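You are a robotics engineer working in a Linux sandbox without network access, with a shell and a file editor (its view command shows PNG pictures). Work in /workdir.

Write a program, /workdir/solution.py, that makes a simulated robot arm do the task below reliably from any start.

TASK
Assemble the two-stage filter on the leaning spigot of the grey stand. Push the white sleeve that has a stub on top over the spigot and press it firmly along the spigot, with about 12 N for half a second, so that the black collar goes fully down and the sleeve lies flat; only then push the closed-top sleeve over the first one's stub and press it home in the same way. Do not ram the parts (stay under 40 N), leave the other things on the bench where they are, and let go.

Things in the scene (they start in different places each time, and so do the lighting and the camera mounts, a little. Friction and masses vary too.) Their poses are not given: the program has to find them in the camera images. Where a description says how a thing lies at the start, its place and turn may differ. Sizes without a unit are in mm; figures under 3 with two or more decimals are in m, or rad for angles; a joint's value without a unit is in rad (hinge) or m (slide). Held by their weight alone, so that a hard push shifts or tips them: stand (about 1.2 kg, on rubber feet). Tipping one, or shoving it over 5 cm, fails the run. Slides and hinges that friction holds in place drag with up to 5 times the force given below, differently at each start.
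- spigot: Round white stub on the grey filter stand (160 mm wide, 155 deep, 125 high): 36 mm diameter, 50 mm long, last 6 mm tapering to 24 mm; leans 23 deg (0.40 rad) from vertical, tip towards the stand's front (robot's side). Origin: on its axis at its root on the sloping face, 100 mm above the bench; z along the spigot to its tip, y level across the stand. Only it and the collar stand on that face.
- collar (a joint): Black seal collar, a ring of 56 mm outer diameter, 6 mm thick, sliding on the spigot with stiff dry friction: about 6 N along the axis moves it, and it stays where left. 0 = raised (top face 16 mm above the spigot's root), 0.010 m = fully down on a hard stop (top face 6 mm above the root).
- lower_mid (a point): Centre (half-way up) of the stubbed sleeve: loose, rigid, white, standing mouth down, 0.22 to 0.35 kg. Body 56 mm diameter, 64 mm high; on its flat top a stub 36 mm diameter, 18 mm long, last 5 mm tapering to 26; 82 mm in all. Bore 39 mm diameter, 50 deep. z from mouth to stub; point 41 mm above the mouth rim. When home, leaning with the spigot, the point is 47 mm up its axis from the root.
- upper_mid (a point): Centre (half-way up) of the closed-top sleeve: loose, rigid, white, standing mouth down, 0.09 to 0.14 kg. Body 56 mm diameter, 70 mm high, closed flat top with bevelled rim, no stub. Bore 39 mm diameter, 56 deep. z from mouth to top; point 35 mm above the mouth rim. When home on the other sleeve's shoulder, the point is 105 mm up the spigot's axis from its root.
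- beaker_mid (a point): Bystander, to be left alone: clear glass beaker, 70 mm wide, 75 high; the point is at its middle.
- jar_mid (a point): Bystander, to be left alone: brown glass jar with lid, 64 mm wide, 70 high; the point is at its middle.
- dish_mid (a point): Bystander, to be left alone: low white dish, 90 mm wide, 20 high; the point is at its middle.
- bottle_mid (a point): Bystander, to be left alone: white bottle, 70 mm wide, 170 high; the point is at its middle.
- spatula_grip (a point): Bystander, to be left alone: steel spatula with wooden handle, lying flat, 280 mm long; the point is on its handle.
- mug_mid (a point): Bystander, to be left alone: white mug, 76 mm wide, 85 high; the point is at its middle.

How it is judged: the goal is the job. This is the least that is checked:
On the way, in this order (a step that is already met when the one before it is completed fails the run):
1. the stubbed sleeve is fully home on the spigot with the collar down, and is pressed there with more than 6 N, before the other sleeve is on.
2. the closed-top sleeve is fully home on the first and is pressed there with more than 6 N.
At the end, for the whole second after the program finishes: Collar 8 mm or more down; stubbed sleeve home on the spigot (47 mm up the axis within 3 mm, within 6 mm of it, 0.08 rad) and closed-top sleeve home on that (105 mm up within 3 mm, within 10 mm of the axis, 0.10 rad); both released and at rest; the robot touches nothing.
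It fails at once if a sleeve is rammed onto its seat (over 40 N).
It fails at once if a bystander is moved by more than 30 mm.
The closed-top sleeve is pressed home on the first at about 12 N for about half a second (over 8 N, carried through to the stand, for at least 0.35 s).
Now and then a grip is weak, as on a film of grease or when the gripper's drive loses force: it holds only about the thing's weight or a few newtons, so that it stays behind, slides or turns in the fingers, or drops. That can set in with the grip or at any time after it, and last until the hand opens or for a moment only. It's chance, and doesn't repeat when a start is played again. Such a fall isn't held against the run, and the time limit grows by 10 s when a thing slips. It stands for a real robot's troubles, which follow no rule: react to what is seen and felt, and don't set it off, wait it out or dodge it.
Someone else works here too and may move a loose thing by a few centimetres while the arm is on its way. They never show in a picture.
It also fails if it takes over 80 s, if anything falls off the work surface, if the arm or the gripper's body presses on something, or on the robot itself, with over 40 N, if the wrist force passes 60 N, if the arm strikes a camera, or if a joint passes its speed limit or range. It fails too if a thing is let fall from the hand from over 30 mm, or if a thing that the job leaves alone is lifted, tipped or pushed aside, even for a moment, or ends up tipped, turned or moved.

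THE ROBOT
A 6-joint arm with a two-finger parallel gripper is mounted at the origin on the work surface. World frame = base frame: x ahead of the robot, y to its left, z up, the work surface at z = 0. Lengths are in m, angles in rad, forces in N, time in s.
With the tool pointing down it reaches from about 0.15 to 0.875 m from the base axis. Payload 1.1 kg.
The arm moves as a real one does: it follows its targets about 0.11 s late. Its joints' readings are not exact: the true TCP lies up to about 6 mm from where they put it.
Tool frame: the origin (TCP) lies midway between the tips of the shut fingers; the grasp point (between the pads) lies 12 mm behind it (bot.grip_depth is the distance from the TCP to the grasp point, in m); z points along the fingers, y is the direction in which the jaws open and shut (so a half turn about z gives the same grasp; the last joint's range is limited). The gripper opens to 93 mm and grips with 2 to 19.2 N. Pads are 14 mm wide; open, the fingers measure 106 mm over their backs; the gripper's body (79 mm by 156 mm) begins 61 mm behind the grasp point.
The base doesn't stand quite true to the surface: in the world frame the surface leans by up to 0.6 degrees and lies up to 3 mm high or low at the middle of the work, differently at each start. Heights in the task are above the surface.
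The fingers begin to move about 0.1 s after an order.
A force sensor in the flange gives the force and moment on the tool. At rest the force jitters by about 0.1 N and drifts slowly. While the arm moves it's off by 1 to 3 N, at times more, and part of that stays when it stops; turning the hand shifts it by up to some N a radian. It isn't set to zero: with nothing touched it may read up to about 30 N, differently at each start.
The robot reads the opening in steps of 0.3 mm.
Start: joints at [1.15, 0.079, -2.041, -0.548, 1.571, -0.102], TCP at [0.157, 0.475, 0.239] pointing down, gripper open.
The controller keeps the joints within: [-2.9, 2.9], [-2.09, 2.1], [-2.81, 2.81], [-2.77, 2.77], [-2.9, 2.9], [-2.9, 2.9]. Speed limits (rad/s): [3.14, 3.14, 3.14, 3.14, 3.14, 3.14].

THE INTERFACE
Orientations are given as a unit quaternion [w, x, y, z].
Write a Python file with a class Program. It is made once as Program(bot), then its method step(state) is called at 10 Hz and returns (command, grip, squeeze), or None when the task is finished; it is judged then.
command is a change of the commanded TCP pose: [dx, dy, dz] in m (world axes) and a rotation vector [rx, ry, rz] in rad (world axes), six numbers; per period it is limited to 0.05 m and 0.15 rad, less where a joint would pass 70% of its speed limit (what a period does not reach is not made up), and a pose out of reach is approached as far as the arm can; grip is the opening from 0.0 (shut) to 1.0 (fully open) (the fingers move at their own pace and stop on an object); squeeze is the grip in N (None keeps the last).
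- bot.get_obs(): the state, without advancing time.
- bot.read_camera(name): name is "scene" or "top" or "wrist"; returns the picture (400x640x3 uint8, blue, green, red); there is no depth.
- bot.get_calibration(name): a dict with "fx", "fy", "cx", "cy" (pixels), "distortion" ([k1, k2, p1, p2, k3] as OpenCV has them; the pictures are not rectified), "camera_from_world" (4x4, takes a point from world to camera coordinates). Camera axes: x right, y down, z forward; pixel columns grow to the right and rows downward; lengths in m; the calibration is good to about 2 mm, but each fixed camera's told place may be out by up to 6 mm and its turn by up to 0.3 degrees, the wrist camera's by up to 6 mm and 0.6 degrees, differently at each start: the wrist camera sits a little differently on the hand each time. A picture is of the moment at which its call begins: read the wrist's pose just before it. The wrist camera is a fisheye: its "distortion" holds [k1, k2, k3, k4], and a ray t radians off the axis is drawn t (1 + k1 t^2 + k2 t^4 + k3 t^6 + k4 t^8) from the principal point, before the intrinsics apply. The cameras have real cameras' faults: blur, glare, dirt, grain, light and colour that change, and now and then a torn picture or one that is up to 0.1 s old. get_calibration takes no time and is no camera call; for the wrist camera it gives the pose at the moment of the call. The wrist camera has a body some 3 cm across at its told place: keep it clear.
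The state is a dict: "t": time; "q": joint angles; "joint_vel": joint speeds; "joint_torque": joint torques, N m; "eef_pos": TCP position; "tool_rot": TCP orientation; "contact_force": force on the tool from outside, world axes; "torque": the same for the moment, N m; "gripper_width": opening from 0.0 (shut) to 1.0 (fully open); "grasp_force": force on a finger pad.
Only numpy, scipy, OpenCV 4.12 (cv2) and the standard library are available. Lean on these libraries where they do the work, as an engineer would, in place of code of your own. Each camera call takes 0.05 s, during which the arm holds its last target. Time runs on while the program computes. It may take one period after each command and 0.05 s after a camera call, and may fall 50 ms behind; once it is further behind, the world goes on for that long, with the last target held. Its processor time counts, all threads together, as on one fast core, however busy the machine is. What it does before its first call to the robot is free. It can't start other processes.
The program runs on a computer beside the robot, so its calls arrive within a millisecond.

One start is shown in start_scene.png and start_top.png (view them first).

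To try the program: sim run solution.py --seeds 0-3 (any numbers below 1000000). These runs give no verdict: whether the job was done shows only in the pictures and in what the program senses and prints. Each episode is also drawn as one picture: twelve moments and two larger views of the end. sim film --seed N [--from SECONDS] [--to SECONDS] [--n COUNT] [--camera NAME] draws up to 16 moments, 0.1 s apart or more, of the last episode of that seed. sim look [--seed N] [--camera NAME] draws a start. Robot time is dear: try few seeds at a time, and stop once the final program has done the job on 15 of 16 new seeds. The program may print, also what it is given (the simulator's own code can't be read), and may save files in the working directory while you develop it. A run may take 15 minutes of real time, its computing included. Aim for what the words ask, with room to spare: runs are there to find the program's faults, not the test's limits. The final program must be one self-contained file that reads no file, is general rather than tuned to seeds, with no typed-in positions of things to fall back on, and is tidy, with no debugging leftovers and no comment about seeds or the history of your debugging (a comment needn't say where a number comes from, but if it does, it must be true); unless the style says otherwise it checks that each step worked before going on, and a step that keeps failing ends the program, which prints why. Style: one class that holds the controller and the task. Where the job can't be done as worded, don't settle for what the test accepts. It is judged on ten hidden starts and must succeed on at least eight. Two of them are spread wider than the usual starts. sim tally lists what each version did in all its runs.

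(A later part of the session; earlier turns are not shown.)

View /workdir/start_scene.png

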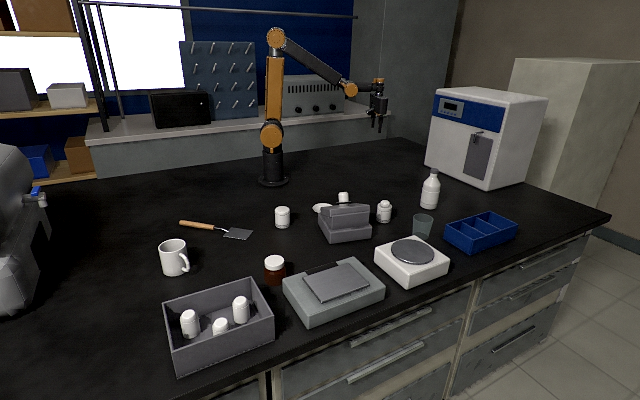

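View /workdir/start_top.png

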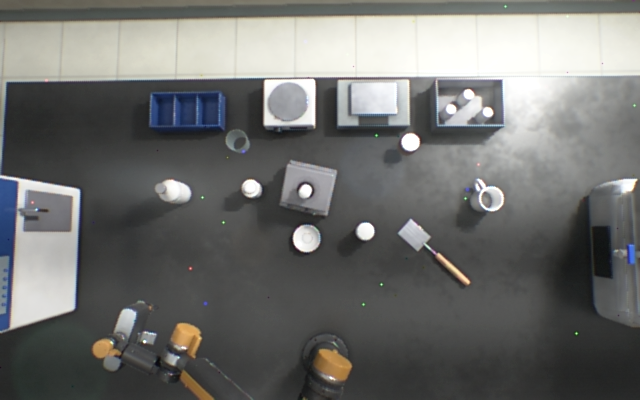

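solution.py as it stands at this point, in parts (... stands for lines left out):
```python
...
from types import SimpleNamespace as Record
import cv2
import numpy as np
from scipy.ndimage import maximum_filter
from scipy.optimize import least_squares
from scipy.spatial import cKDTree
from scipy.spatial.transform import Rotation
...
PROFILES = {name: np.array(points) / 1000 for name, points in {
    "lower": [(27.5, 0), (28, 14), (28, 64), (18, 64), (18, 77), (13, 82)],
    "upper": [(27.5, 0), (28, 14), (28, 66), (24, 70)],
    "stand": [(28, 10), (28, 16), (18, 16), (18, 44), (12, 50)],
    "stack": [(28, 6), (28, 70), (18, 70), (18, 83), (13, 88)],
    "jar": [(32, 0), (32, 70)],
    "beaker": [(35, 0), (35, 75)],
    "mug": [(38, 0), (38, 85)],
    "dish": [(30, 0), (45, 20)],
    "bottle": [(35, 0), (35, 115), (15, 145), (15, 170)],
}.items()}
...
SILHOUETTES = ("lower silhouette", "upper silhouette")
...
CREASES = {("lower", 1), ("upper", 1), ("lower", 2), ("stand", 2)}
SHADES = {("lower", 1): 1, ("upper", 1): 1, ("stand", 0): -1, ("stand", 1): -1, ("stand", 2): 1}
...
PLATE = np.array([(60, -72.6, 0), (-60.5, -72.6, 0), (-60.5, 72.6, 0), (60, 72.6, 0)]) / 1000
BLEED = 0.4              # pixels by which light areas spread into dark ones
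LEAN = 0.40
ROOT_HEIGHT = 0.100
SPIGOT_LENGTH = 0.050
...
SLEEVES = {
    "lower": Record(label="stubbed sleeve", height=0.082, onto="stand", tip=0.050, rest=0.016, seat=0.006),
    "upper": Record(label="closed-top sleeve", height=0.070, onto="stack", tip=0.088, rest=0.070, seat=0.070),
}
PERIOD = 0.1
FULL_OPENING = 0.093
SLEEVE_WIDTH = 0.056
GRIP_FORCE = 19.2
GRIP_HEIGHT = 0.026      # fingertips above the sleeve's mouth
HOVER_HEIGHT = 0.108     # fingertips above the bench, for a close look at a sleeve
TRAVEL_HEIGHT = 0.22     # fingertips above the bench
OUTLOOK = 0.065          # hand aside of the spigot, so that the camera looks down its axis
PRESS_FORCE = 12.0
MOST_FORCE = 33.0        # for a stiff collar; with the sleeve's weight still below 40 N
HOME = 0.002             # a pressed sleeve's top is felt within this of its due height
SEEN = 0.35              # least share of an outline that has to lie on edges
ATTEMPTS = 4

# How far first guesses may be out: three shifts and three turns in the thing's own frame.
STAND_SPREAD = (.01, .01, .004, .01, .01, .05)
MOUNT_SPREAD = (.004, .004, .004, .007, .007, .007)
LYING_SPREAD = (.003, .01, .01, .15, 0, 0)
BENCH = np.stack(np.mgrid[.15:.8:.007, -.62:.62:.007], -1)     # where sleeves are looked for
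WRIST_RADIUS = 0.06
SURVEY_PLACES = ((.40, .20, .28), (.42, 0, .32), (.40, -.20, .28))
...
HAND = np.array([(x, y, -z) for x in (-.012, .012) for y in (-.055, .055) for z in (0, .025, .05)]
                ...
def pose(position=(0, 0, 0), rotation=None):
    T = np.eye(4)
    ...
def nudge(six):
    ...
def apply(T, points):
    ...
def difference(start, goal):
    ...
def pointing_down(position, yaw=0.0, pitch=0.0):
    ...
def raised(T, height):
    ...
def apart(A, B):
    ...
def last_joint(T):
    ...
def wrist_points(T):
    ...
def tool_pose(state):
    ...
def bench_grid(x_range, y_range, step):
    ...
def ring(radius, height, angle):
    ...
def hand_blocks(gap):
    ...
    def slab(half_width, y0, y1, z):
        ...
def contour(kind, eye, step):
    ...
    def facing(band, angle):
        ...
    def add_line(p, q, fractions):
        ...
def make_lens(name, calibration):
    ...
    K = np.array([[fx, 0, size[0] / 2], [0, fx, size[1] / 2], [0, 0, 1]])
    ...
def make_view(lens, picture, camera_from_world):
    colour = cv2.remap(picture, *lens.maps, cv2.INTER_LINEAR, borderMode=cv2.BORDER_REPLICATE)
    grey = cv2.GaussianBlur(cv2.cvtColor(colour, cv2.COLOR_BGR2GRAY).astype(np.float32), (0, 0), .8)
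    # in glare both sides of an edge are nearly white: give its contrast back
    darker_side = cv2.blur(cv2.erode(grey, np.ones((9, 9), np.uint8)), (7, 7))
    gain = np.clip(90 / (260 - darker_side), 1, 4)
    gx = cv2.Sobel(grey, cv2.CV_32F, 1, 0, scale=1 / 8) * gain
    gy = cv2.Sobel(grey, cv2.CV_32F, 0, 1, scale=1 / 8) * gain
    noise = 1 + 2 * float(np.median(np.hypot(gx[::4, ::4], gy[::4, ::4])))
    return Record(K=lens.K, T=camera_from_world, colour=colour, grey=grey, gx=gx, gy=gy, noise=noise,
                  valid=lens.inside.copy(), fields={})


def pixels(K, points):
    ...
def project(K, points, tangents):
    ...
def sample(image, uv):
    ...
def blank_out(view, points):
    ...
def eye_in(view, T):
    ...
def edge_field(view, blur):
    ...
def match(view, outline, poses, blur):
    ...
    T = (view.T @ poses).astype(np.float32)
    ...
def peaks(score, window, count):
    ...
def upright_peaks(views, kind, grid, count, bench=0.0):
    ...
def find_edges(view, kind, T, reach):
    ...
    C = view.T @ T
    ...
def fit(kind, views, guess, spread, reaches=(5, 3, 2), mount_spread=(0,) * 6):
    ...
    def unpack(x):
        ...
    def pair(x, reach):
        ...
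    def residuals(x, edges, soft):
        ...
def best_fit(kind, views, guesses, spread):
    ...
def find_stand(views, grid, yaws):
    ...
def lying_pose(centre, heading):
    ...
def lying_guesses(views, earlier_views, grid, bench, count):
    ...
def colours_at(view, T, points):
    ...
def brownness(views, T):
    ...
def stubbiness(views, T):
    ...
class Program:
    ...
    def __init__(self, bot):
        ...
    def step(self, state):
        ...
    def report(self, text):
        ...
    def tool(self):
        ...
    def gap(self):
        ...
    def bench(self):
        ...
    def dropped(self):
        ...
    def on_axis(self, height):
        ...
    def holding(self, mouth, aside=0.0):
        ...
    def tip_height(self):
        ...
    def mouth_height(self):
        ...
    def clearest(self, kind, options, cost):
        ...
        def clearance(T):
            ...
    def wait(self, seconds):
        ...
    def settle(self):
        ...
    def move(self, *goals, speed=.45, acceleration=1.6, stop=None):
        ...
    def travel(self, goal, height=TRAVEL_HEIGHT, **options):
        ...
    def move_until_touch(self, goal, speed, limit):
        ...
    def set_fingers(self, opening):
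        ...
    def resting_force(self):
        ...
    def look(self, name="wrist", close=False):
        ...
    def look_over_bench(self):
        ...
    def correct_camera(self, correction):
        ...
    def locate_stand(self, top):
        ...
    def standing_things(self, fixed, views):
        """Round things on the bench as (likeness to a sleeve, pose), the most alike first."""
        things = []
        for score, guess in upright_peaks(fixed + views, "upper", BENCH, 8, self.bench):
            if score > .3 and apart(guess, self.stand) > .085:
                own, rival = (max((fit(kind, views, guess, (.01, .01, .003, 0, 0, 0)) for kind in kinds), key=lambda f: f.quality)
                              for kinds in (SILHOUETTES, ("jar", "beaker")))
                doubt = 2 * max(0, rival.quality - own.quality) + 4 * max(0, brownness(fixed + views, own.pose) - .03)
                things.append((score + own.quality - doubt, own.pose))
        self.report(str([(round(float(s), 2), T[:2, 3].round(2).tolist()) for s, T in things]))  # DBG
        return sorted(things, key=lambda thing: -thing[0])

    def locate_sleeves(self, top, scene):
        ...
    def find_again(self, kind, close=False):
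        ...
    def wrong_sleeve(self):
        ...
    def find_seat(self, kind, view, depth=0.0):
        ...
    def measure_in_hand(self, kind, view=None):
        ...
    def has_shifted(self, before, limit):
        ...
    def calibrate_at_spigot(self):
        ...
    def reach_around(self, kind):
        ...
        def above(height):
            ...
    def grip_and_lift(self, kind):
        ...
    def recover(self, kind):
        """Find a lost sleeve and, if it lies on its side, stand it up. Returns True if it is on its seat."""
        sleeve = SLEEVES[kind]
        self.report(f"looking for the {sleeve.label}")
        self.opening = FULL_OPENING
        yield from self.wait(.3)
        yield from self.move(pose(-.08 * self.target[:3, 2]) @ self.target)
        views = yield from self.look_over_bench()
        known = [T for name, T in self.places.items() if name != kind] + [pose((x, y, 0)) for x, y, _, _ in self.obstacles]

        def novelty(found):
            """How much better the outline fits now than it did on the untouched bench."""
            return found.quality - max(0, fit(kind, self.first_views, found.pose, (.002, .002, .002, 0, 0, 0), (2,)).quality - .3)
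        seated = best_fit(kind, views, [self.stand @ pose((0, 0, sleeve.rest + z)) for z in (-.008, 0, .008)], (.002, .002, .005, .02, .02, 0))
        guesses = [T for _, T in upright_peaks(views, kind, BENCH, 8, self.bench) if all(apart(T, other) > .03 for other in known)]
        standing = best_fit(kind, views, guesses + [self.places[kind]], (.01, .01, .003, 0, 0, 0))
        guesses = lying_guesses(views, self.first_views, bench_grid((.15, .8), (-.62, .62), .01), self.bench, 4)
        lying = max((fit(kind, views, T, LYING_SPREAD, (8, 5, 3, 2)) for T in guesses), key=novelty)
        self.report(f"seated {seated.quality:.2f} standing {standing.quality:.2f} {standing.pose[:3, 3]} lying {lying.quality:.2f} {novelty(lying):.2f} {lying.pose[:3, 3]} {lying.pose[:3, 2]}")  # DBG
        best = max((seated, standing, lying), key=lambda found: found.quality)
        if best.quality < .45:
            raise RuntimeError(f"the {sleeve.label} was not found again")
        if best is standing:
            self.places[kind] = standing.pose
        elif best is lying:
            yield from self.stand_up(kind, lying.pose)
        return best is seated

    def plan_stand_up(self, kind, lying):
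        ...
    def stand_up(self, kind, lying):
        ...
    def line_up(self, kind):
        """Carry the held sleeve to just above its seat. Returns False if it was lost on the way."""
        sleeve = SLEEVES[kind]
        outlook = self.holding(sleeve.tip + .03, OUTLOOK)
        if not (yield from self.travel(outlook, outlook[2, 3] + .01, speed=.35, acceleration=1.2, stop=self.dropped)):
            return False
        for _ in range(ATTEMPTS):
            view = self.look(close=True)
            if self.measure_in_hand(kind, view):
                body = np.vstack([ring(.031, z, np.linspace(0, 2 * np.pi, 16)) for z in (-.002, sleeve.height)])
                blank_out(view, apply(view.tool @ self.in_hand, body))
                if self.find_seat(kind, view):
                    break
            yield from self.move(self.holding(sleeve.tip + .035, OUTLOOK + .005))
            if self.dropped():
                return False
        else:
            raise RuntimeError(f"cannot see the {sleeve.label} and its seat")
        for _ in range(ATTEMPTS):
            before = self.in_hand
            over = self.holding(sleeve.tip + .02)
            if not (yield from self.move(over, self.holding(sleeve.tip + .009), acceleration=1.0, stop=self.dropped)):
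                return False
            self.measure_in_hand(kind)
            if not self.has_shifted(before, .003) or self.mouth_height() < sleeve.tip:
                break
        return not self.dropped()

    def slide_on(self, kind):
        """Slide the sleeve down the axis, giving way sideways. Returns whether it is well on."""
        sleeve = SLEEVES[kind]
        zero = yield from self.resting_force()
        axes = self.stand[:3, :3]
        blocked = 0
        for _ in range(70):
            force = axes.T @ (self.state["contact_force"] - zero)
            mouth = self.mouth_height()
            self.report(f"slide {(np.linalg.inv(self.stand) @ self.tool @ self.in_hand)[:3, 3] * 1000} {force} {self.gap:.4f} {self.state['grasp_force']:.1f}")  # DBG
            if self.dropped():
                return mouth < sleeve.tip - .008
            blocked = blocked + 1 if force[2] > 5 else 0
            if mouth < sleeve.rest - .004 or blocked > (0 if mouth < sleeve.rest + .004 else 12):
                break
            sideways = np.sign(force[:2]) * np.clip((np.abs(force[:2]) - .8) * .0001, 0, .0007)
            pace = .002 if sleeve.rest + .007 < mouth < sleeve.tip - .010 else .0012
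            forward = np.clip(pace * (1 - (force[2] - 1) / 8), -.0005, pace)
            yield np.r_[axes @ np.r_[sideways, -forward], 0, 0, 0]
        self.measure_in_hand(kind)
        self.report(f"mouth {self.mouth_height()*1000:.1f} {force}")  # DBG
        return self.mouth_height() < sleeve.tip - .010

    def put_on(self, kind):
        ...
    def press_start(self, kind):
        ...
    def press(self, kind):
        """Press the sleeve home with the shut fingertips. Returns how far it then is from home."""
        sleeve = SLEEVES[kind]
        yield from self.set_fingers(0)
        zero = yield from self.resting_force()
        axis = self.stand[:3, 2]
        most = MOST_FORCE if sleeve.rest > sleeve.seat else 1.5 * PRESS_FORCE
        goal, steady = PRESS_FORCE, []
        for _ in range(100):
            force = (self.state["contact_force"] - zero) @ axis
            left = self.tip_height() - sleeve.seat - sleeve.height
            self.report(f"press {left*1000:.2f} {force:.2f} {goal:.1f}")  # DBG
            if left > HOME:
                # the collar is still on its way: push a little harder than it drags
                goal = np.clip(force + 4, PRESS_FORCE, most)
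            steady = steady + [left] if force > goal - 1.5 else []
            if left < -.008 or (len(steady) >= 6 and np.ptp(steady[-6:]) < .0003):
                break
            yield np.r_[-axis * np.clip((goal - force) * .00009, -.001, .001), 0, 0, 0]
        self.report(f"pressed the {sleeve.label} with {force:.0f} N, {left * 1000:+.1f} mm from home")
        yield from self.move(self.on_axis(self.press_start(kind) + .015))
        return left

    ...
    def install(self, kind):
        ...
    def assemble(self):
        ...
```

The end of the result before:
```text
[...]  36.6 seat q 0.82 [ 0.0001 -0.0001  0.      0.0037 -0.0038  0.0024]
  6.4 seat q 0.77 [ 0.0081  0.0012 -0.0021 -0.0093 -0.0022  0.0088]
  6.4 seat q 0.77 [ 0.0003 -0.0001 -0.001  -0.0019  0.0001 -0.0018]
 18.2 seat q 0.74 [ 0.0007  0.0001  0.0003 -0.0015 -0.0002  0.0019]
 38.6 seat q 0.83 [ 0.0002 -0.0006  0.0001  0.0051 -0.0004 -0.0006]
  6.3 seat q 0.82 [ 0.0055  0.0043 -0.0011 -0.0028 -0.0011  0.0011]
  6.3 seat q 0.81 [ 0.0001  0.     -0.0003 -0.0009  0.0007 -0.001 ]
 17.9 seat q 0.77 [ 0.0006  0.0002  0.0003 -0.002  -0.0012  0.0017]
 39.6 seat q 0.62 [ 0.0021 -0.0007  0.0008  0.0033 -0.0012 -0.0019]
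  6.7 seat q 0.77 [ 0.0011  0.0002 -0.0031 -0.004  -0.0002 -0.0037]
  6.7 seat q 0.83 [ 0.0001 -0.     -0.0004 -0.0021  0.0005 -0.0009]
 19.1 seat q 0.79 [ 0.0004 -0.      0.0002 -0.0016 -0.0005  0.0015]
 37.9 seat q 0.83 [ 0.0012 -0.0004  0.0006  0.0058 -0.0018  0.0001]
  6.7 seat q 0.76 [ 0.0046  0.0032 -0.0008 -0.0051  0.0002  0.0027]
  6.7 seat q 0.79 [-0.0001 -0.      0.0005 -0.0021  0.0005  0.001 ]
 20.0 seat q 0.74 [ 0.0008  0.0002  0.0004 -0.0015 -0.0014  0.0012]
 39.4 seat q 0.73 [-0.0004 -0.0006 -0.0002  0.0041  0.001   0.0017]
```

```bash
cd /workdir; python3 - <<'E'
s=open('solution.py').read()
def rep(a,b):
    global s
    assert s.count(a)>=1,a
    s=s.replace(a,b)
rep('("jar", "beaker")','("jar", "beaker", "dish")')
rep("outlook[2, 3] + .01,","outlook[2, 3] + .025,")
rep("mouth < sleeve.rest - .004 or","mouth < sleeve.rest - .006 or")
rep("return self.mouth_height() < sleeve.tip - .010","return self.mouth_height() < sleeve.tip - ENGAGED")
rep("return mouth < sleeve.tip - .008","return mouth < sleeve.tip - ENGAGED")
rep("sleeve.rest + .007 < mouth < sleeve.tip - .010","sleeve.rest + .005 < mouth < sleeve.tip - ENGAGED")
rep("HOME = 0.002 ","ENGAGED = 0.013          # a mouth this far past the tip cannot slip off again\nHOME = 0.002 ")
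rep("            yield np.r_[-axis * np.clip((goal - force) * .00009, -.001, .001), 0, 0, 0]","            pace = .001 if left > .004 else .0006\n            yield np.r_[-axis * np.clip((goal - force) * .00009, -pace, pace), 0, 0, 0]")
rep("best.quality < .45","best.quality < .42")
rep("colour=colour, grey=grey, ","colour=colour, ")
open('debug_version.py','w').write(s)
s=''.join(l for l in s.splitlines(True) if '# DBG' not in l)
open('solution.py','w').write(s)
E
python3 -m pyflakes solution.py; awk 'length>130' solution.py | wc -l; cat solution.py
```

```text
6
"""Assemble the two-stage filter on the leaning spigot.

Things are found by fitting their known outlines to the edges in the camera pictures.
Each sleeve is picked, measured in the hand, slid on under force guidance and let go.
It is then pressed home with the shut fingertips, which does not depend on the grip and
measures the sleeve's height against an earlier touch of the spigot's tip.
"""
from types import SimpleNamespace as Record

import cv2
import numpy as np
from scipy.ndimage import maximum_filter
from scipy.optimize import least_squares
from scipy.spatial import cKDTree
from scipy.spatial.transform import Rotation

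cv2.setNumThreads(1)

# Outlines of the round things as (radius, height), from the bottom up. "stand" is the raised
# collar and the spigot; "stack" is the lowered collar with the stubbed sleeve home on it.
PROFILES = {name: np.array(points) / 1000 for name, points in {
    "lower": [(27.5, 0), (28, 14), (28, 64), (18, 64), (18, 77), (13, 82)],
    "upper": [(27.5, 0), (28, 14), (28, 66), (24, 70)],
    "stand": [(28, 10), (28, 16), (18, 16), (18, 44), (12, 50)],
    "stack": [(28, 6), (28, 70), (18, 70), (18, 83), (13, 88)],
    "jar": [(32, 0), (32, 70)],
    "beaker": [(35, 0), (35, 75)],
    "mug": [(38, 0), (38, 85)],
    "dish": [(30, 0), (45, 20)],
    "bottle": [(35, 0), (35, 115), (15, 145), (15, 170)],
}.items()}
# The sleeves once more, with nothing but their silhouettes: these compare fairly in any light.
SILHOUETTES = ("lower silhouette", "upper silhouette")
PROFILES.update(zip(SILHOUETTES, (PROFILES["lower"], PROFILES["upper"])))
# Rims, by their place in the profile, that also show where they are not part of the silhouette
# (top of the sleeves' dark band, shoulder, foot of the spigot), and rims that are known to be
# light (1) or dark (-1) on their inner side.
CREASES = {("lower", 1), ("upper", 1), ("lower", 2), ("stand", 2)}
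SHADES = {("lower", 1): 1, ("upper", 1): 1, ("stand", 0): -1, ("stand", 1): -1, ("stand", 2): 1}
# Sides and front of the stand's sloping face in the spigot's frame, measured in wrist pictures.
# Its rear edge is left out: another edge lies close behind it.
PLATE = np.array([(60, -72.6, 0), (-60.5, -72.6, 0), (-60.5, 72.6, 0), (60, 72.6, 0)]) / 1000
BLEED = 0.4              # pixels by which light areas spread into dark ones
LEAN = 0.40
ROOT_HEIGHT = 0.100
SPIGOT_LENGTH = 0.050
# Per sleeve: what it goes onto and, up the axis from the root, that thing's tip, where the mouth
# first comes to rest, and where it is when pressed home.
SLEEVES = {
    "lower": Record(label="stubbed sleeve", height=0.082, onto="stand", tip=0.050, rest=0.016, seat=0.006),
    "upper": Record(label="closed-top sleeve", height=0.070, onto="stack", tip=0.088, rest=0.070, seat=0.070),
}

PERIOD = 0.1
FULL_OPENING = 0.093
SLEEVE_WIDTH = 0.056
GRIP_FORCE = 19.2
GRIP_HEIGHT = 0.026      # fingertips above the sleeve's mouth
HOVER_HEIGHT = 0.108     # fingertips above the bench, for a close look at a sleeve
TRAVEL_HEIGHT = 0.22     # fingertips above the bench
OUTLOOK = 0.065          # hand aside of the spigot, so that the camera looks down its axis
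PRESS_FORCE = 12.0
MOST_FORCE = 33.0        # for a stiff collar; with the sleeve's weight still below 40 N
ENGAGED = 0.013          # a mouth this far past the tip cannot slip off again
HOME = 0.002             # a pressed sleeve's top is felt within this of its due height
SEEN = 0.35              # least share of an outline that has to lie on edges
ATTEMPTS = 4

# How far first guesses may be out: three shifts and three turns in the thing's own frame.
STAND_SPREAD = (.01, .01, .004, .01, .01, .05)
MOUNT_SPREAD = (.004, .004, .004, .007, .007, .007)
LYING_SPREAD = (.003, .01, .01, .15, 0, 0)
BENCH = np.stack(np.mgrid[.15:.8:.007, -.62:.62:.007], -1)     # where sleeves are looked for
WRIST_RADIUS = 0.06
SURVEY_PLACES = ((.40, .20, .28), (.42, 0, .32), (.40, -.20, .28))
# Points on the open fingers, the gripper's body and the camera, in the tool frame.
HAND = np.array([(x, y, -z) for x in (-.012, .012) for y in (-.055, .055) for z in (0, .025, .05)]
                + [(x, y, -z) for x in np.linspace(-.04, .04, 5) for y in np.linspace(-.078, .078, 9) for z in (.072, .12)]
                + [(x, y, -z) for x in (.06, .095) for y in (-.03, .005) for z in (.125, .16)])


# ---------------------------------------------------------------- geometry

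def pose(position=(0, 0, 0), rotation=None):
    T = np.eye(4)
    T[:3, 3] = position
    if rotation is not None:
        T[:3, :3] = rotation.as_matrix()
    return T


def nudge(six):
    return pose(six[:3], Rotation.from_rotvec(six[3:]))


def apply(T, points):
    return points @ T[:3, :3].T + T[:3, 3]


def difference(start, goal):
    """The command (shift and rotation vector, world axes) that leads from one pose to another."""
    turn = Rotation.from_matrix(goal[:3, :3] @ start[:3, :3].T)
    return np.r_[goal[:3, 3] - start[:3, 3], turn.as_rotvec()]


def pointing_down(position, yaw=0.0, pitch=0.0):
    return pose(position, Rotation.from_euler("YZX", [-pitch, yaw, np.pi]))


def raised(T, height):
    """The pose T, brought up to at least this height."""
    return pose((0, 0, max(0.0, height - T[2, 3]))) @ T


def apart(A, B):
    """Distance between two poses along the bench."""
    return np.hypot(*(A - B)[:2, 3])


def last_joint(T):
    """Roughly the angle of the arm's last joint at this tool pose."""
    angle = np.arctan2(T[1, 3], T[0, 3]) - np.arctan2(T[0, 1], -T[1, 1])
    return (angle + np.pi) % (2 * np.pi) - np.pi


def wrist_points(T):
    """Centres of the wrist's housings at this tool pose. The lengths are fitted to joint and TCP readings."""
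    centre = T[:3, 3] - .201 * T[:3, 2]
    bearing = np.arctan2(centre[1], centre[0]) - np.arctan2(.051, np.hypot(*centre[:2]))
    across = np.array([-np.sin(bearing), np.cos(bearing), 0])
    link = np.cross(across, T[:3, 2])
    elbow_end = centre + .148 * link / np.linalg.norm(link)
    return np.array([centre, (centre + elbow_end) / 2, *(elbow_end + side * across for side in (-.07, 0, .05))])


def tool_pose(state):
    return pose(state["eef_pos"], Rotation.from_quat(state["tool_rot"], scalar_first=True))


def bench_grid(x_range, y_range, step):
    return np.stack(np.meshgrid(np.arange(*x_range, step), np.arange(*y_range, step), indexing="ij"), -1)


def ring(radius, height, angle):
    return np.stack([radius * np.cos(angle), radius * np.sin(angle), height + 0 * angle], -1)


def hand_blocks(gap):
    """Corners, in the tool frame, of convex blocks that cover the gripper in the wrist picture."""
    def slab(half_width, y0, y1, z):
        return [(x, y, z) for x in (-half_width, half_width) for y in (y0, y1)]
    y = gap / 2
    finger = np.array(slab(.008, y - .002, y + .008, .002) + slab(.012, y - .002, y + .016, -.070))
    carriage = np.array(slab(.018, y - .002, y + .036, -.070) + slab(.018, y - .002, y + .036, -.090))
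    body = np.array(slab(.040, -.075, .075, -.107) + slab(.040, -.075, .075, -.125))
    return [finger, finger * (1, -1, 1), carriage, carriage * (1, -1, 1), body]


def contour(kind, eye, step):
    """Visible edge points and their tangents in the thing's own frame, as seen from `eye`.

    The third array tells where an edge is known to be light inside (1) or dark inside (-1).
    """
    profile = PROFILES[kind]
    reach, bearing = np.hypot(*eye[:2]), np.arctan2(eye[1], eye[0])
    points, tangents, shades = [], [], []

    def facing(band, angle):
        if band < 0:
            return np.full(len(angle), eye[2] < profile[0, 1])
        if band == len(profile) - 1:
            return np.full(len(angle), eye[2] > profile[-1, 1])
        (r, z), (dr, dz) = profile[band], profile[band + 1] - profile[band]
        return dz * (reach * np.cos(angle - bearing) - r) > dr * (eye[2] - z)

    def add_line(p, q, fractions):
        points.append(p + np.outer(fractions, q - p))
        tangents.append(np.tile((q - p) / np.linalg.norm(q - p), (len(fractions), 1)))
        shades.append(0 * fractions)

    for i, (r, z) in enumerate(profile):
        angle = np.linspace(0, 2 * np.pi, int(2 * np.pi * r / step), endpoint=False)
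        below, above = facing(i - 1, angle), facing(i, angle)
        angle = angle[below | above if (kind, i) in CREASES else below != above]
        shades.append(np.full(len(angle), SHADES.get((kind, i), 0)))
        points.append(ring(r, z, angle))
        tangents.append(ring(1, 0, angle + np.pi / 2))
    for (r0, z0), (r1, z1) in zip(profile, profile[1:]):
        cosine = (r0 + (r1 - r0) * (eye[2] - z0) / (z1 - z0)) / (reach + 1e-9) if z1 > z0 else 1
        if abs(cosine) < 1:
            for angle in bearing + np.arccos(cosine) * np.array([-1, 1]):
                p, q = ring(r0, z0, angle), ring(r1, z1, angle)
                count = round(np.linalg.norm(np.cross(q - p, eye - p)) / np.linalg.norm(eye - p) / step)
                add_line(p, q, (np.arange(count) + .5) / max(count, 1))
    if kind in ("stand", "stack"):
        for p, q in zip(PLATE, PLATE[1:]):
            add_line(p, q, np.linspace(.08, .92, int(.08 / step)))

    points, tangents = np.vstack(points), np.vstack(tangents)
    rays = (eye - points) / np.linalg.norm(eye - points, axis=1, keepdims=True)
    path = points[:, None] + rays[:, None] * np.arange(-.1 if kind in SILHOUETTES else .002, .12, .003)[:, None]
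    wall = np.interp(path[..., 2], profile[:, 1], profile[:, 0], left=0, right=0)
    hidden = (np.hypot(path[..., 0], path[..., 1]) < wall - .0003).any(1)
    return points[~hidden], tangents[~hidden], np.concatenate(shades)[~hidden]


# ---------------------------------------------------------------- vision

def make_lens(name, calibration):
    """Maps that turn a camera's pictures into those of an ideal pinhole camera."""
    fx, fy, cx, cy = (calibration[key] for key in ("fx", "fy", "cx", "cy"))
    model, size = (cv2.fisheye, (760, 440)) if name == "wrist" else (cv2, (640, 400))
    K = np.array([[fx, 0, size[0] / 2], [0, fx, size[1] / 2], [0, 0, 1]])
    maps = model.initUndistortRectifyMap(np.array([[fx, 0, cx], [0, fy, cy], [0, 0, 1]]),
                                         np.array(calibration["distortion"], float), np.eye(3), K, size, cv2.CV_32FC1)
    inside = (maps[0] > 4) & (maps[0] < 635) & (maps[1] > 4) & (maps[1] < 395)
    return Record(K=K, maps=maps, inside=inside.astype(np.uint8))


def make_view(lens, picture, camera_from_world):
    colour = cv2.remap(picture, *lens.maps, cv2.INTER_LINEAR, borderMode=cv2.BORDER_REPLICATE)
    grey = cv2.GaussianBlur(cv2.cvtColor(colour, cv2.COLOR_BGR2GRAY).astype(np.float32), (0, 0), .8)
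    # in glare both sides of an edge are nearly white: give its contrast back
    darker_side = cv2.blur(cv2.erode(grey, np.ones((9, 9), np.uint8)), (7, 7))
    gain = np.clip(90 / (260 - darker_side), 1, 4)
    gx = cv2.Sobel(grey, cv2.CV_32F, 1, 0, scale=1 / 8) * gain
    gy = cv2.Sobel(grey, cv2.CV_32F, 0, 1, scale=1 / 8) * gain
    noise = 1 + 2 * float(np.median(np.hypot(gx[::4, ::4], gy[::4, ::4])))
    return Record(K=lens.K, T=camera_from_world, colour=colour, gx=gx, gy=gy, noise=noise,
                  valid=lens.inside.copy(), fields={})


def pixels(K, points):
    return points[..., :2] / np.maximum(points[..., 2:], 1e-3) * K[0, 0] + K[:2, 2]


def project(K, points, tangents):
    """Pixels and unit picture normals of edge points given in camera axes."""
    along = tangents[..., :2] * points[..., 2:] - points[..., :2] * tangents[..., 2:]
    along /= np.sqrt(along[..., :1] ** 2 + along[..., 1:] ** 2) + 1e-9
    return pixels(K, points), along[..., ::-1] * np.array([1, -1], along.dtype)


def sample(image, uv):
    return cv2.remap(image, np.ascontiguousarray(uv, np.float32), None, cv2.INTER_LINEAR)


def blank_out(view, points):
    """Ignore the part of a view that the convex hull of these world points covers."""
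    cv2.fillConvexPoly(view.valid, cv2.convexHull(pixels(view.K, apply(view.T, points)).astype(np.int32)), 0)
    view.fields.clear()


def eye_in(view, T):
    return np.linalg.inv(view.T @ T)[:3, 3]


def edge_field(view, blur):
    """Edge direction as a doubled angle, so that light-on-dark and dark-on-light count alike."""
    if blur not in view.fields:
        gx, gy = view.gx, view.gy
        scale = view.valid / (gx * gx + gy * gy + view.noise ** 2)
        view.fields[blur] = cv2.GaussianBlur(np.dstack([(gx * gx - gy * gy) * scale, 2 * gx * gy * scale]), (0, 0), blur)
    return view.fields[blur]


def match(view, outline, poses, blur):
    """For each pose: how well the outline agrees with the picture, and the share of it in sight."""
    T = (view.T @ poses).astype(np.float32)
    points, tangents = (part.astype(np.float32) @ T[:, :3, :3].transpose(0, 2, 1) for part in outline[:2])
    uv, n = project(view.K.astype(np.float32), points + T[:, None, :3, 3], tangents)
    field = sample(edge_field(view, blur), uv)
    agreement = field[..., 0] * (n[..., 0] ** 2 - n[..., 1] ** 2) + field[..., 1] * 2 * n[..., 0] * n[..., 1]
    return agreement.mean(1), sample(view.valid, uv).mean(1)


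def peaks(score, window, count):
    cells = map(tuple, np.argwhere(score == maximum_filter(score, window)))
    return sorted(cells, key=lambda cell: -score[cell])[:count]


def upright_peaks(views, kind, grid, count, bench=0.0):
    """The best places (score, pose) on the grid for a round thing standing on the bench."""
    cells = grid.reshape(-1, 2)
    total, sight = np.zeros((2, *grid.shape[:2]))
    for view in views:
        eye = eye_in(view, pose((0, 0, bench)))
        reach = np.hypot(*(eye[:2] - cells).T) + 1e-9
        poses = np.tile(pose((0, 0, bench)), (len(cells), 1, 1))
        poses[:, :2, 0] = (eye[:2] - cells) / reach[:, None]
        poses[:, :2, 1] = poses[:, 1::-1, 0] * (-1, 1)
        poses[:, :2, 3] = cells
        # cells that are seen at much the same slant share one outline, turned to face the camera
        slant = np.round(np.arctan2(reach, eye[2]) / .15)
        score, seen = np.zeros((2, len(cells)))
        for value in np.unique(slant):
            rows = slant == value
            outline = contour(kind, np.array([np.median(reach[rows]), 0, eye[2]]), .008)
            score[rows], seen[rows] = match(view, outline, poses[rows], 1.2 if eye[2] < .6 else .7)
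        score = score.reshape(total.shape)
        total += .8 * maximum_filter(score, 3) + .2 * score
        sight += seen.reshape(total.shape)
    total /= np.maximum(sight, .6 * len(views))
    return [(total[cell], pose((*grid[cell], bench))) for cell in peaks(total, 13, count)]


def find_edges(view, kind, T, reach):
    """Pair a thing's outline with the picture's edges within `reach` pixels."""
    points, tangents, shades = contour(kind, eye_in(view, T), .003)
    C = view.T @ T
    uv, n = project(view.K, apply(C, points), tangents @ C[:3, :3].T)
    offsets = np.arange(-reach - .5, reach + .6, .5)
    line = uv[:, None] + offsets[:, None] * n[:, None]
    gx, gy = sample(view.gx, line), sample(view.gy, line)
< truncated lines 316-769 >
...1))
        zero = yield from self.resting_force()
        axis = self.stand[:3, 2]
        while (self.state["contact_force"] - zero) @ axis < 4:
            if self.tip_height() < SPIGOT_LENGTH - .018:
                raise RuntimeError("the fingers did not meet the spigot's tip")
            yield np.r_[-axis * .001, 0, 0, 0]
        yield np.zeros(6)
        error = self.tip_height() - SPIGOT_LENGTH
        self.correct_camera(pose(-error * view.T[:3, :3] @ axis))
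        self.stand = pose(error * axis) @ self.stand
        yield from self.move(self.on_axis(SPIGOT_LENGTH + .03))

    # ------------------------------------------------------------ picking

    def reach_around(self, kind):
        """Bring the open fingers around a standing sleeve, following it if it has been moved."""
        def above(height):
            return pose(self.places[kind][:3, 3] + (0, 0, height), turn)

        self.opening = FULL_OPENING
        turn = None
        for _ in range(ATTEMPTS):
            if turn is None:
                options = [pointing_down(self.places[kind][:3, 3] + (0, 0, GRIP_HEIGHT), yaw) for yaw in np.linspace(-2, 2, 21)]
                best, _ = self.clearest(kind, options, lambda T: .004 * abs(T[0, 0]) - .003 * T[:3, 0] @ self.target[:3, 0])
                turn = Rotation.from_matrix(best[:3, :3])
            hover = above(HOVER_HEIGHT)
            small_move = apart(hover, self.target) < .06 and hover[:3, 0] @ self.target[:3, 0] > .9
            yield from self.travel(hover, hover[2, 3] if small_move else TRAVEL_HEIGHT)
            moved = self.find_again(kind)
            if moved is None:
                # glare depends on the viewpoint: try from higher up and aside
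                aside = hover @ pose((-.05, 0, -.13))
                yield from self.move(raised(hover, aside[2, 3]), aside)
                if self.find_again(kind) is None:
                    return False
                yield from self.travel(above(HOVER_HEIGHT), aside[2, 3])
                moved = 0.0
            if moved > .015:
                turn = None
                continue
            if moved > .004:
                yield from self.move(above(HOVER_HEIGHT))
            if not (yield from self.move_until_touch(above(GRIP_HEIGHT), .11, 8)):
                self.report("a finger met something on the way down")
                self.obstacles += [(*apply(self.tool, np.array([0, y, 0]))[:2], .005, .05) for y in (-.06, .06)]
                yield from self.move(raised(self.target, hover[2, 3]))
                turn = None
                continue
            # if glare hides the sleeve here, the width of the grip will tell
            if (self.find_again(kind, close=True) or 0.0) < .012:
                if np.linalg.norm((above(GRIP_HEIGHT) - self.target)[:3, 3]) > .0025:
                    yield from self.move(above(GRIP_HEIGHT))
                return True
        return False

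    def grip_and_lift(self, kind):
        """Grip the sleeve and lift it a little. If the grip does not hold, set it down again and let go."""
        yield from self.set_fingers(0)
        grasp = self.target.copy()
        self.in_hand = pointing_down((np.linalg.inv(self.tool) @ self.places[kind])[:3, 3] * (1, 0, 1))
        if abs(self.gap - SLEEVE_WIDTH) < .004:
            self.measure_in_hand(kind)
            before = self.in_hand
            yield from self.move(pose((0, 0, .015)) @ grasp, acceleration=.6)
            self.measure_in_hand(kind)
            if not (self.dropped() or self.has_shifted(before, .0035) or self.state["grasp_force"] < .75 * GRIP_FORCE):
                return True
            self.report("the grip is weak: gripping again")
            yield from self.move(pose((0, 0, max(0, (self.in_hand - before)[2, 3]))) @ grasp)
        yield from self.set_fingers(FULL_OPENING)
        return False

    # ------------------------------------------------------------ after a fall

    def recover(self, kind):
        """Find a lost sleeve and, if it lies on its side, stand it up. Returns True if it is on its seat."""
        sleeve = SLEEVES[kind]
        self.report(f"looking for the {sleeve.label}")
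        self.opening = FULL_OPENING
        yield from self.wait(.3)
        yield from self.move(pose(-.08 * self.target[:3, 2]) @ self.target)
        views = yield from self.look_over_bench()
        known = [T for name, T in self.places.items() if name != kind] + [pose((x, y, 0)) for x, y, _, _ in self.obstacles]

        def novelty(found):
            """How much better the outline fits now than it did on the untouched bench."""
            return found.quality - max(0, fit(kind, self.first_views, found.pose, (.002, .002, .002, 0, 0, 0), (2,)).quality - .3)
        seated = best_fit(kind, views, [self.stand @ pose((0, 0, sleeve.rest + z)) for z in (-.008, 0, .008)], (.002, .002, .005, .02, .02, 0))
        guesses = [T for _, T in upright_peaks(views, kind, BENCH, 8, self.bench) if all(apart(T, other) > .03 for other in known)]
        standing = best_fit(kind, views, guesses + [self.places[kind]], (.01, .01, .003, 0, 0, 0))
        guesses = lying_guesses(views, self.first_views, bench_grid((.15, .8), (-.62, .62), .01), self.bench, 4)
        lying = max((fit(kind, views, T, LYING_SPREAD, (8, 5, 3, 2)) for T in guesses), key=novelty)
        best = max((seated, standing, lying), key=lambda found: found.quality)
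        if best.quality < .42:
            raise RuntimeError(f"the {sleeve.label} was not found again")
        if best is standing:
            self.places[kind] = standing.pose
        elif best is lying:
            yield from self.stand_up(kind, lying.pose)
        return best is seated

    def plan_stand_up(self, kind, lying):
        """A slanted hold on the lying sleeve and the tool pose that then sets it upright on a free spot."""
        spots = (self.places[kind][:3, 3], (*apply(lying, np.array([0, 0, .034]))[:2], self.bench))
        uprights = [pose(spot, Rotation.from_euler("z", yaw)) for spot in spots for yaw in np.linspace(-np.pi, np.pi, 16, endpoint=False)]
        plans = []
        for slant in np.radians((45, 60, 72)):
            for turn in (0, np.pi):
                hold = pose((0, 0, .036), Rotation.from_euler("YXZ", [-slant, np.pi, turn])) @ pose((0, 0, self.bot.grip_depth))
                _, at_grasp = self.clearest(kind, [lying @ hold], lambda T: 0)
                goal, at_goal = self.clearest(kind, [T @ hold for T in uprights], lambda T: .003 * abs(last_joint(T) - last_joint(lying @ hold)))
                plans.append((min(at_grasp, at_goal) - .01 * slant, hold, goal))
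        merit, hold, goal = max(plans, key=lambda plan: plan[0])
        if merit < -.004:
            raise RuntimeError(f"the fallen {SLEEVES[kind].label} cannot be reached safely")
        return hold, goal

    def stand_up(self, kind, lying):
        """Grasp a lying sleeve at a slant and set it down on its mouth."""
        self.report(f"standing the {SLEEVES[kind].label} up")
        hold, goal = self.plan_stand_up(kind, lying)
        above = pose((0, 0, .08))
        yield from self.travel(above @ lying @ hold, .26)
        guesses = [lying @ pose((0, y, z)) for y in (0, -.01, .01, -.02, .02) for z in (-.008, 0, .008)]
        found = best_fit(kind, [self.look()], guesses, (.001, .01, .01, .1, 0, 0))
        if found.quality < SEEN:
            return
        grasp = found.pose @ hold
        yield from self.move(above @ grasp)
        if (yield from self.move_until_touch(grasp, .08, 8)):
            yield from self.set_fingers(0)
        if abs(self.gap - SLEEVE_WIDTH) < .006:
            if (yield from self.travel(pose((0, 0, .012)) @ goal, .26, speed=.35, acceleration=1.2, stop=self.dropped)):
                yield from self.move_until_touch(pose((0, 0, -.008)) @ goal, .02, 5)
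                self.places[kind] = pose((*(goal @ np.linalg.inv(hold))[:2, 3], self.bench))
        yield from self.set_fingers(FULL_OPENING)
        yield from self.move(pose((0, 0, .1)) @ self.target)

    # ------------------------------------------------------------ fitting and pressing

    def line_up(self, kind):
        """Carry the held sleeve to just above its seat. Returns False if it was lost on the way."""
        sleeve = SLEEVES[kind]
        outlook = self.holding(sleeve.tip + .03, OUTLOOK)
        if not (yield from self.travel(outlook, outlook[2, 3] + .025, speed=.35, acceleration=1.2, stop=self.dropped)):
            return False
        for _ in range(ATTEMPTS):
            view = self.look(close=True)
            if self.measure_in_hand(kind, view):
                body = np.vstack([ring(.031, z, np.linspace(0, 2 * np.pi, 16)) for z in (-.002, sleeve.height)])
                blank_out(view, apply(view.tool @ self.in_hand, body))
                if self.find_seat(kind, view):
                    break
            yield from self.move(self.holding(sleeve.tip + .035, OUTLOOK + .005))
            if self.dropped():
                return False
        else:
            raise RuntimeError(f"cannot see the {sleeve.label} and its seat")
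        for _ in range(ATTEMPTS):
            before = self.in_hand
            over = self.holding(sleeve.tip + .02)
            if not (yield from self.move(over, self.holding(sleeve.tip + .009), acceleration=1.0, stop=self.dropped)):
                return False
            self.measure_in_hand(kind)
            if not self.has_shifted(before, .003) or self.mouth_height() < sleeve.tip:
                break
        return not self.dropped()

    def slide_on(self, kind):
        """Slide the sleeve down the axis, giving way sideways. Returns whether it is well on."""
        sleeve = SLEEVES[kind]
        zero = yield from self.resting_force()
        axes = self.stand[:3, :3]
        blocked = 0
        for _ in range(70):
            force = axes.T @ (self.state["contact_force"] - zero)
            mouth = self.mouth_height()
            if self.dropped():
                return mouth < sleeve.tip - ENGAGED
            blocked = blocked + 1 if force[2] > 5 else 0
            if mouth < sleeve.rest - .006 or blocked > (0 if mouth < sleeve.rest + .004 else 12):
                break
            sideways = np.sign(force[:2]) * np.clip((np.abs(force[:2]) - .8) * .0001, 0, .0007)
            pace = .002 if sleeve.rest + .005 < mouth < sleeve.tip - ENGAGED else .0012
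            forward = np.clip(pace * (1 - (force[2] - 1) / 8), -.0005, pace)
            yield np.r_[axes @ np.r_[sideways, -forward], 0, 0, 0]
        self.measure_in_hand(kind)
        return self.mouth_height() < sleeve.tip - ENGAGED

    def put_on(self, kind):
        """Put the held sleeve on its seat and let go. Returns False if it was lost."""
        sleeve = SLEEVES[kind]
        # with the jaws along the slope, the sleeve's weight cannot turn it between the pads
        self.spin = np.copysign(np.pi / 2, self.target[:3, 0] @ self.stand[:3, 1])
        for _ in range(ATTEMPTS):
            if not (yield from self.line_up(kind)):
                return False
            if (yield from self.slide_on(kind)):
                yield from self.set_fingers(.082)
                rise = self.press_start(kind) - self.tip_height()
                yield from self.move(pose(rise * self.stand[:3, 2]) @ self.target, self.on_axis(self.press_start(kind)))
                return True
            if self.dropped():
                return False
            self.report(f"the {sleeve.label} did not go on: lining up again")
            yield from self.move(pose(.03 * self.stand[:3, 2]) @ self.target, speed=.1)
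        raise RuntimeError(f"the {sleeve.label} does not go on")

    def press_start(self, kind):
        return SLEEVES[kind].rest + SLEEVES[kind].height + .012

    def press(self, kind):
        """Press the sleeve home with the shut fingertips. Returns how far it then is from home."""
        sleeve = SLEEVES[kind]
        yield from self.set_fingers(0)
        zero = yield from self.resting_force()
        axis = self.stand[:3, 2]
        most = MOST_FORCE if sleeve.rest > sleeve.seat else 1.5 * PRESS_FORCE
        goal, steady = PRESS_FORCE, []
        for _ in range(100):
            force = (self.state["contact_force"] - zero) @ axis
            left = self.tip_height() - sleeve.seat - sleeve.height
            if left > HOME:
                # the collar is still on its way: push a little harder than it drags
                goal = np.clip(force + 4, PRESS_FORCE, most)
            steady = steady + [left] if force > goal - 1.5 else []
            if left < -.008 or (len(steady) >= 6 and np.ptp(steady[-6:]) < .0003):
                break
            pace = .001 if left > .004 else .0006
            yield np.r_[-axis * np.clip((goal - force) * .00009, -pace, pace), 0, 0, 0]
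        self.report(f"pressed the {sleeve.label} with {force:.0f} N, {left * 1000:+.1f} mm from home")
        yield from self.move(self.on_axis(self.press_start(kind) + .015))
        return left

    # ------------------------------------------------------------ the task

    def install(self, kind):
        sleeve = SLEEVES[kind]
        lost = identified = False
        for _ in range(ATTEMPTS + 2):
            if lost:
                lost = False
                if not (yield from self.recover(kind)):
                    continue
                yield from self.travel(self.on_axis(self.press_start(kind) + .015), .28)
            else:
                lost = not (yield from self.reach_around(kind))
                if lost:
                    continue
                if kind == "lower" and not identified:
                    identified = True
                    if self.wrong_sleeve():
                        self.report("this one has no stub: taking the other")
                        self.places = {"lower": self.places["upper"], "upper": self.places["lower"]}
                        continue
                if not (yield from self.grip_and_lift(kind)):
                    continue
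                lost = not (yield from self.put_on(kind))
                if lost:
                    continue
            left = yield from self.press(kind)
            if left > HOME:
                left = yield from self.press(kind)
            if left > HOME:
                raise RuntimeError(f"the {sleeve.label} sticks {left * 1000:.0f} mm short of home")
            lost = left < -.006
            if not lost:
                del self.places[kind]
                return
        raise RuntimeError(f"the {sleeve.label} keeps being lost")

    def assemble(self):
        top, scene = self.look("top"), self.look("scene")
        self.first_views = yield from self.look_over_bench()
        self.locate_stand(top)
        yield from self.calibrate_at_spigot()
        self.locate_sleeves(top, scene)
        for kind in SLEEVES:
            yield from self.install(kind)
        self.report("the filter is assembled")
```

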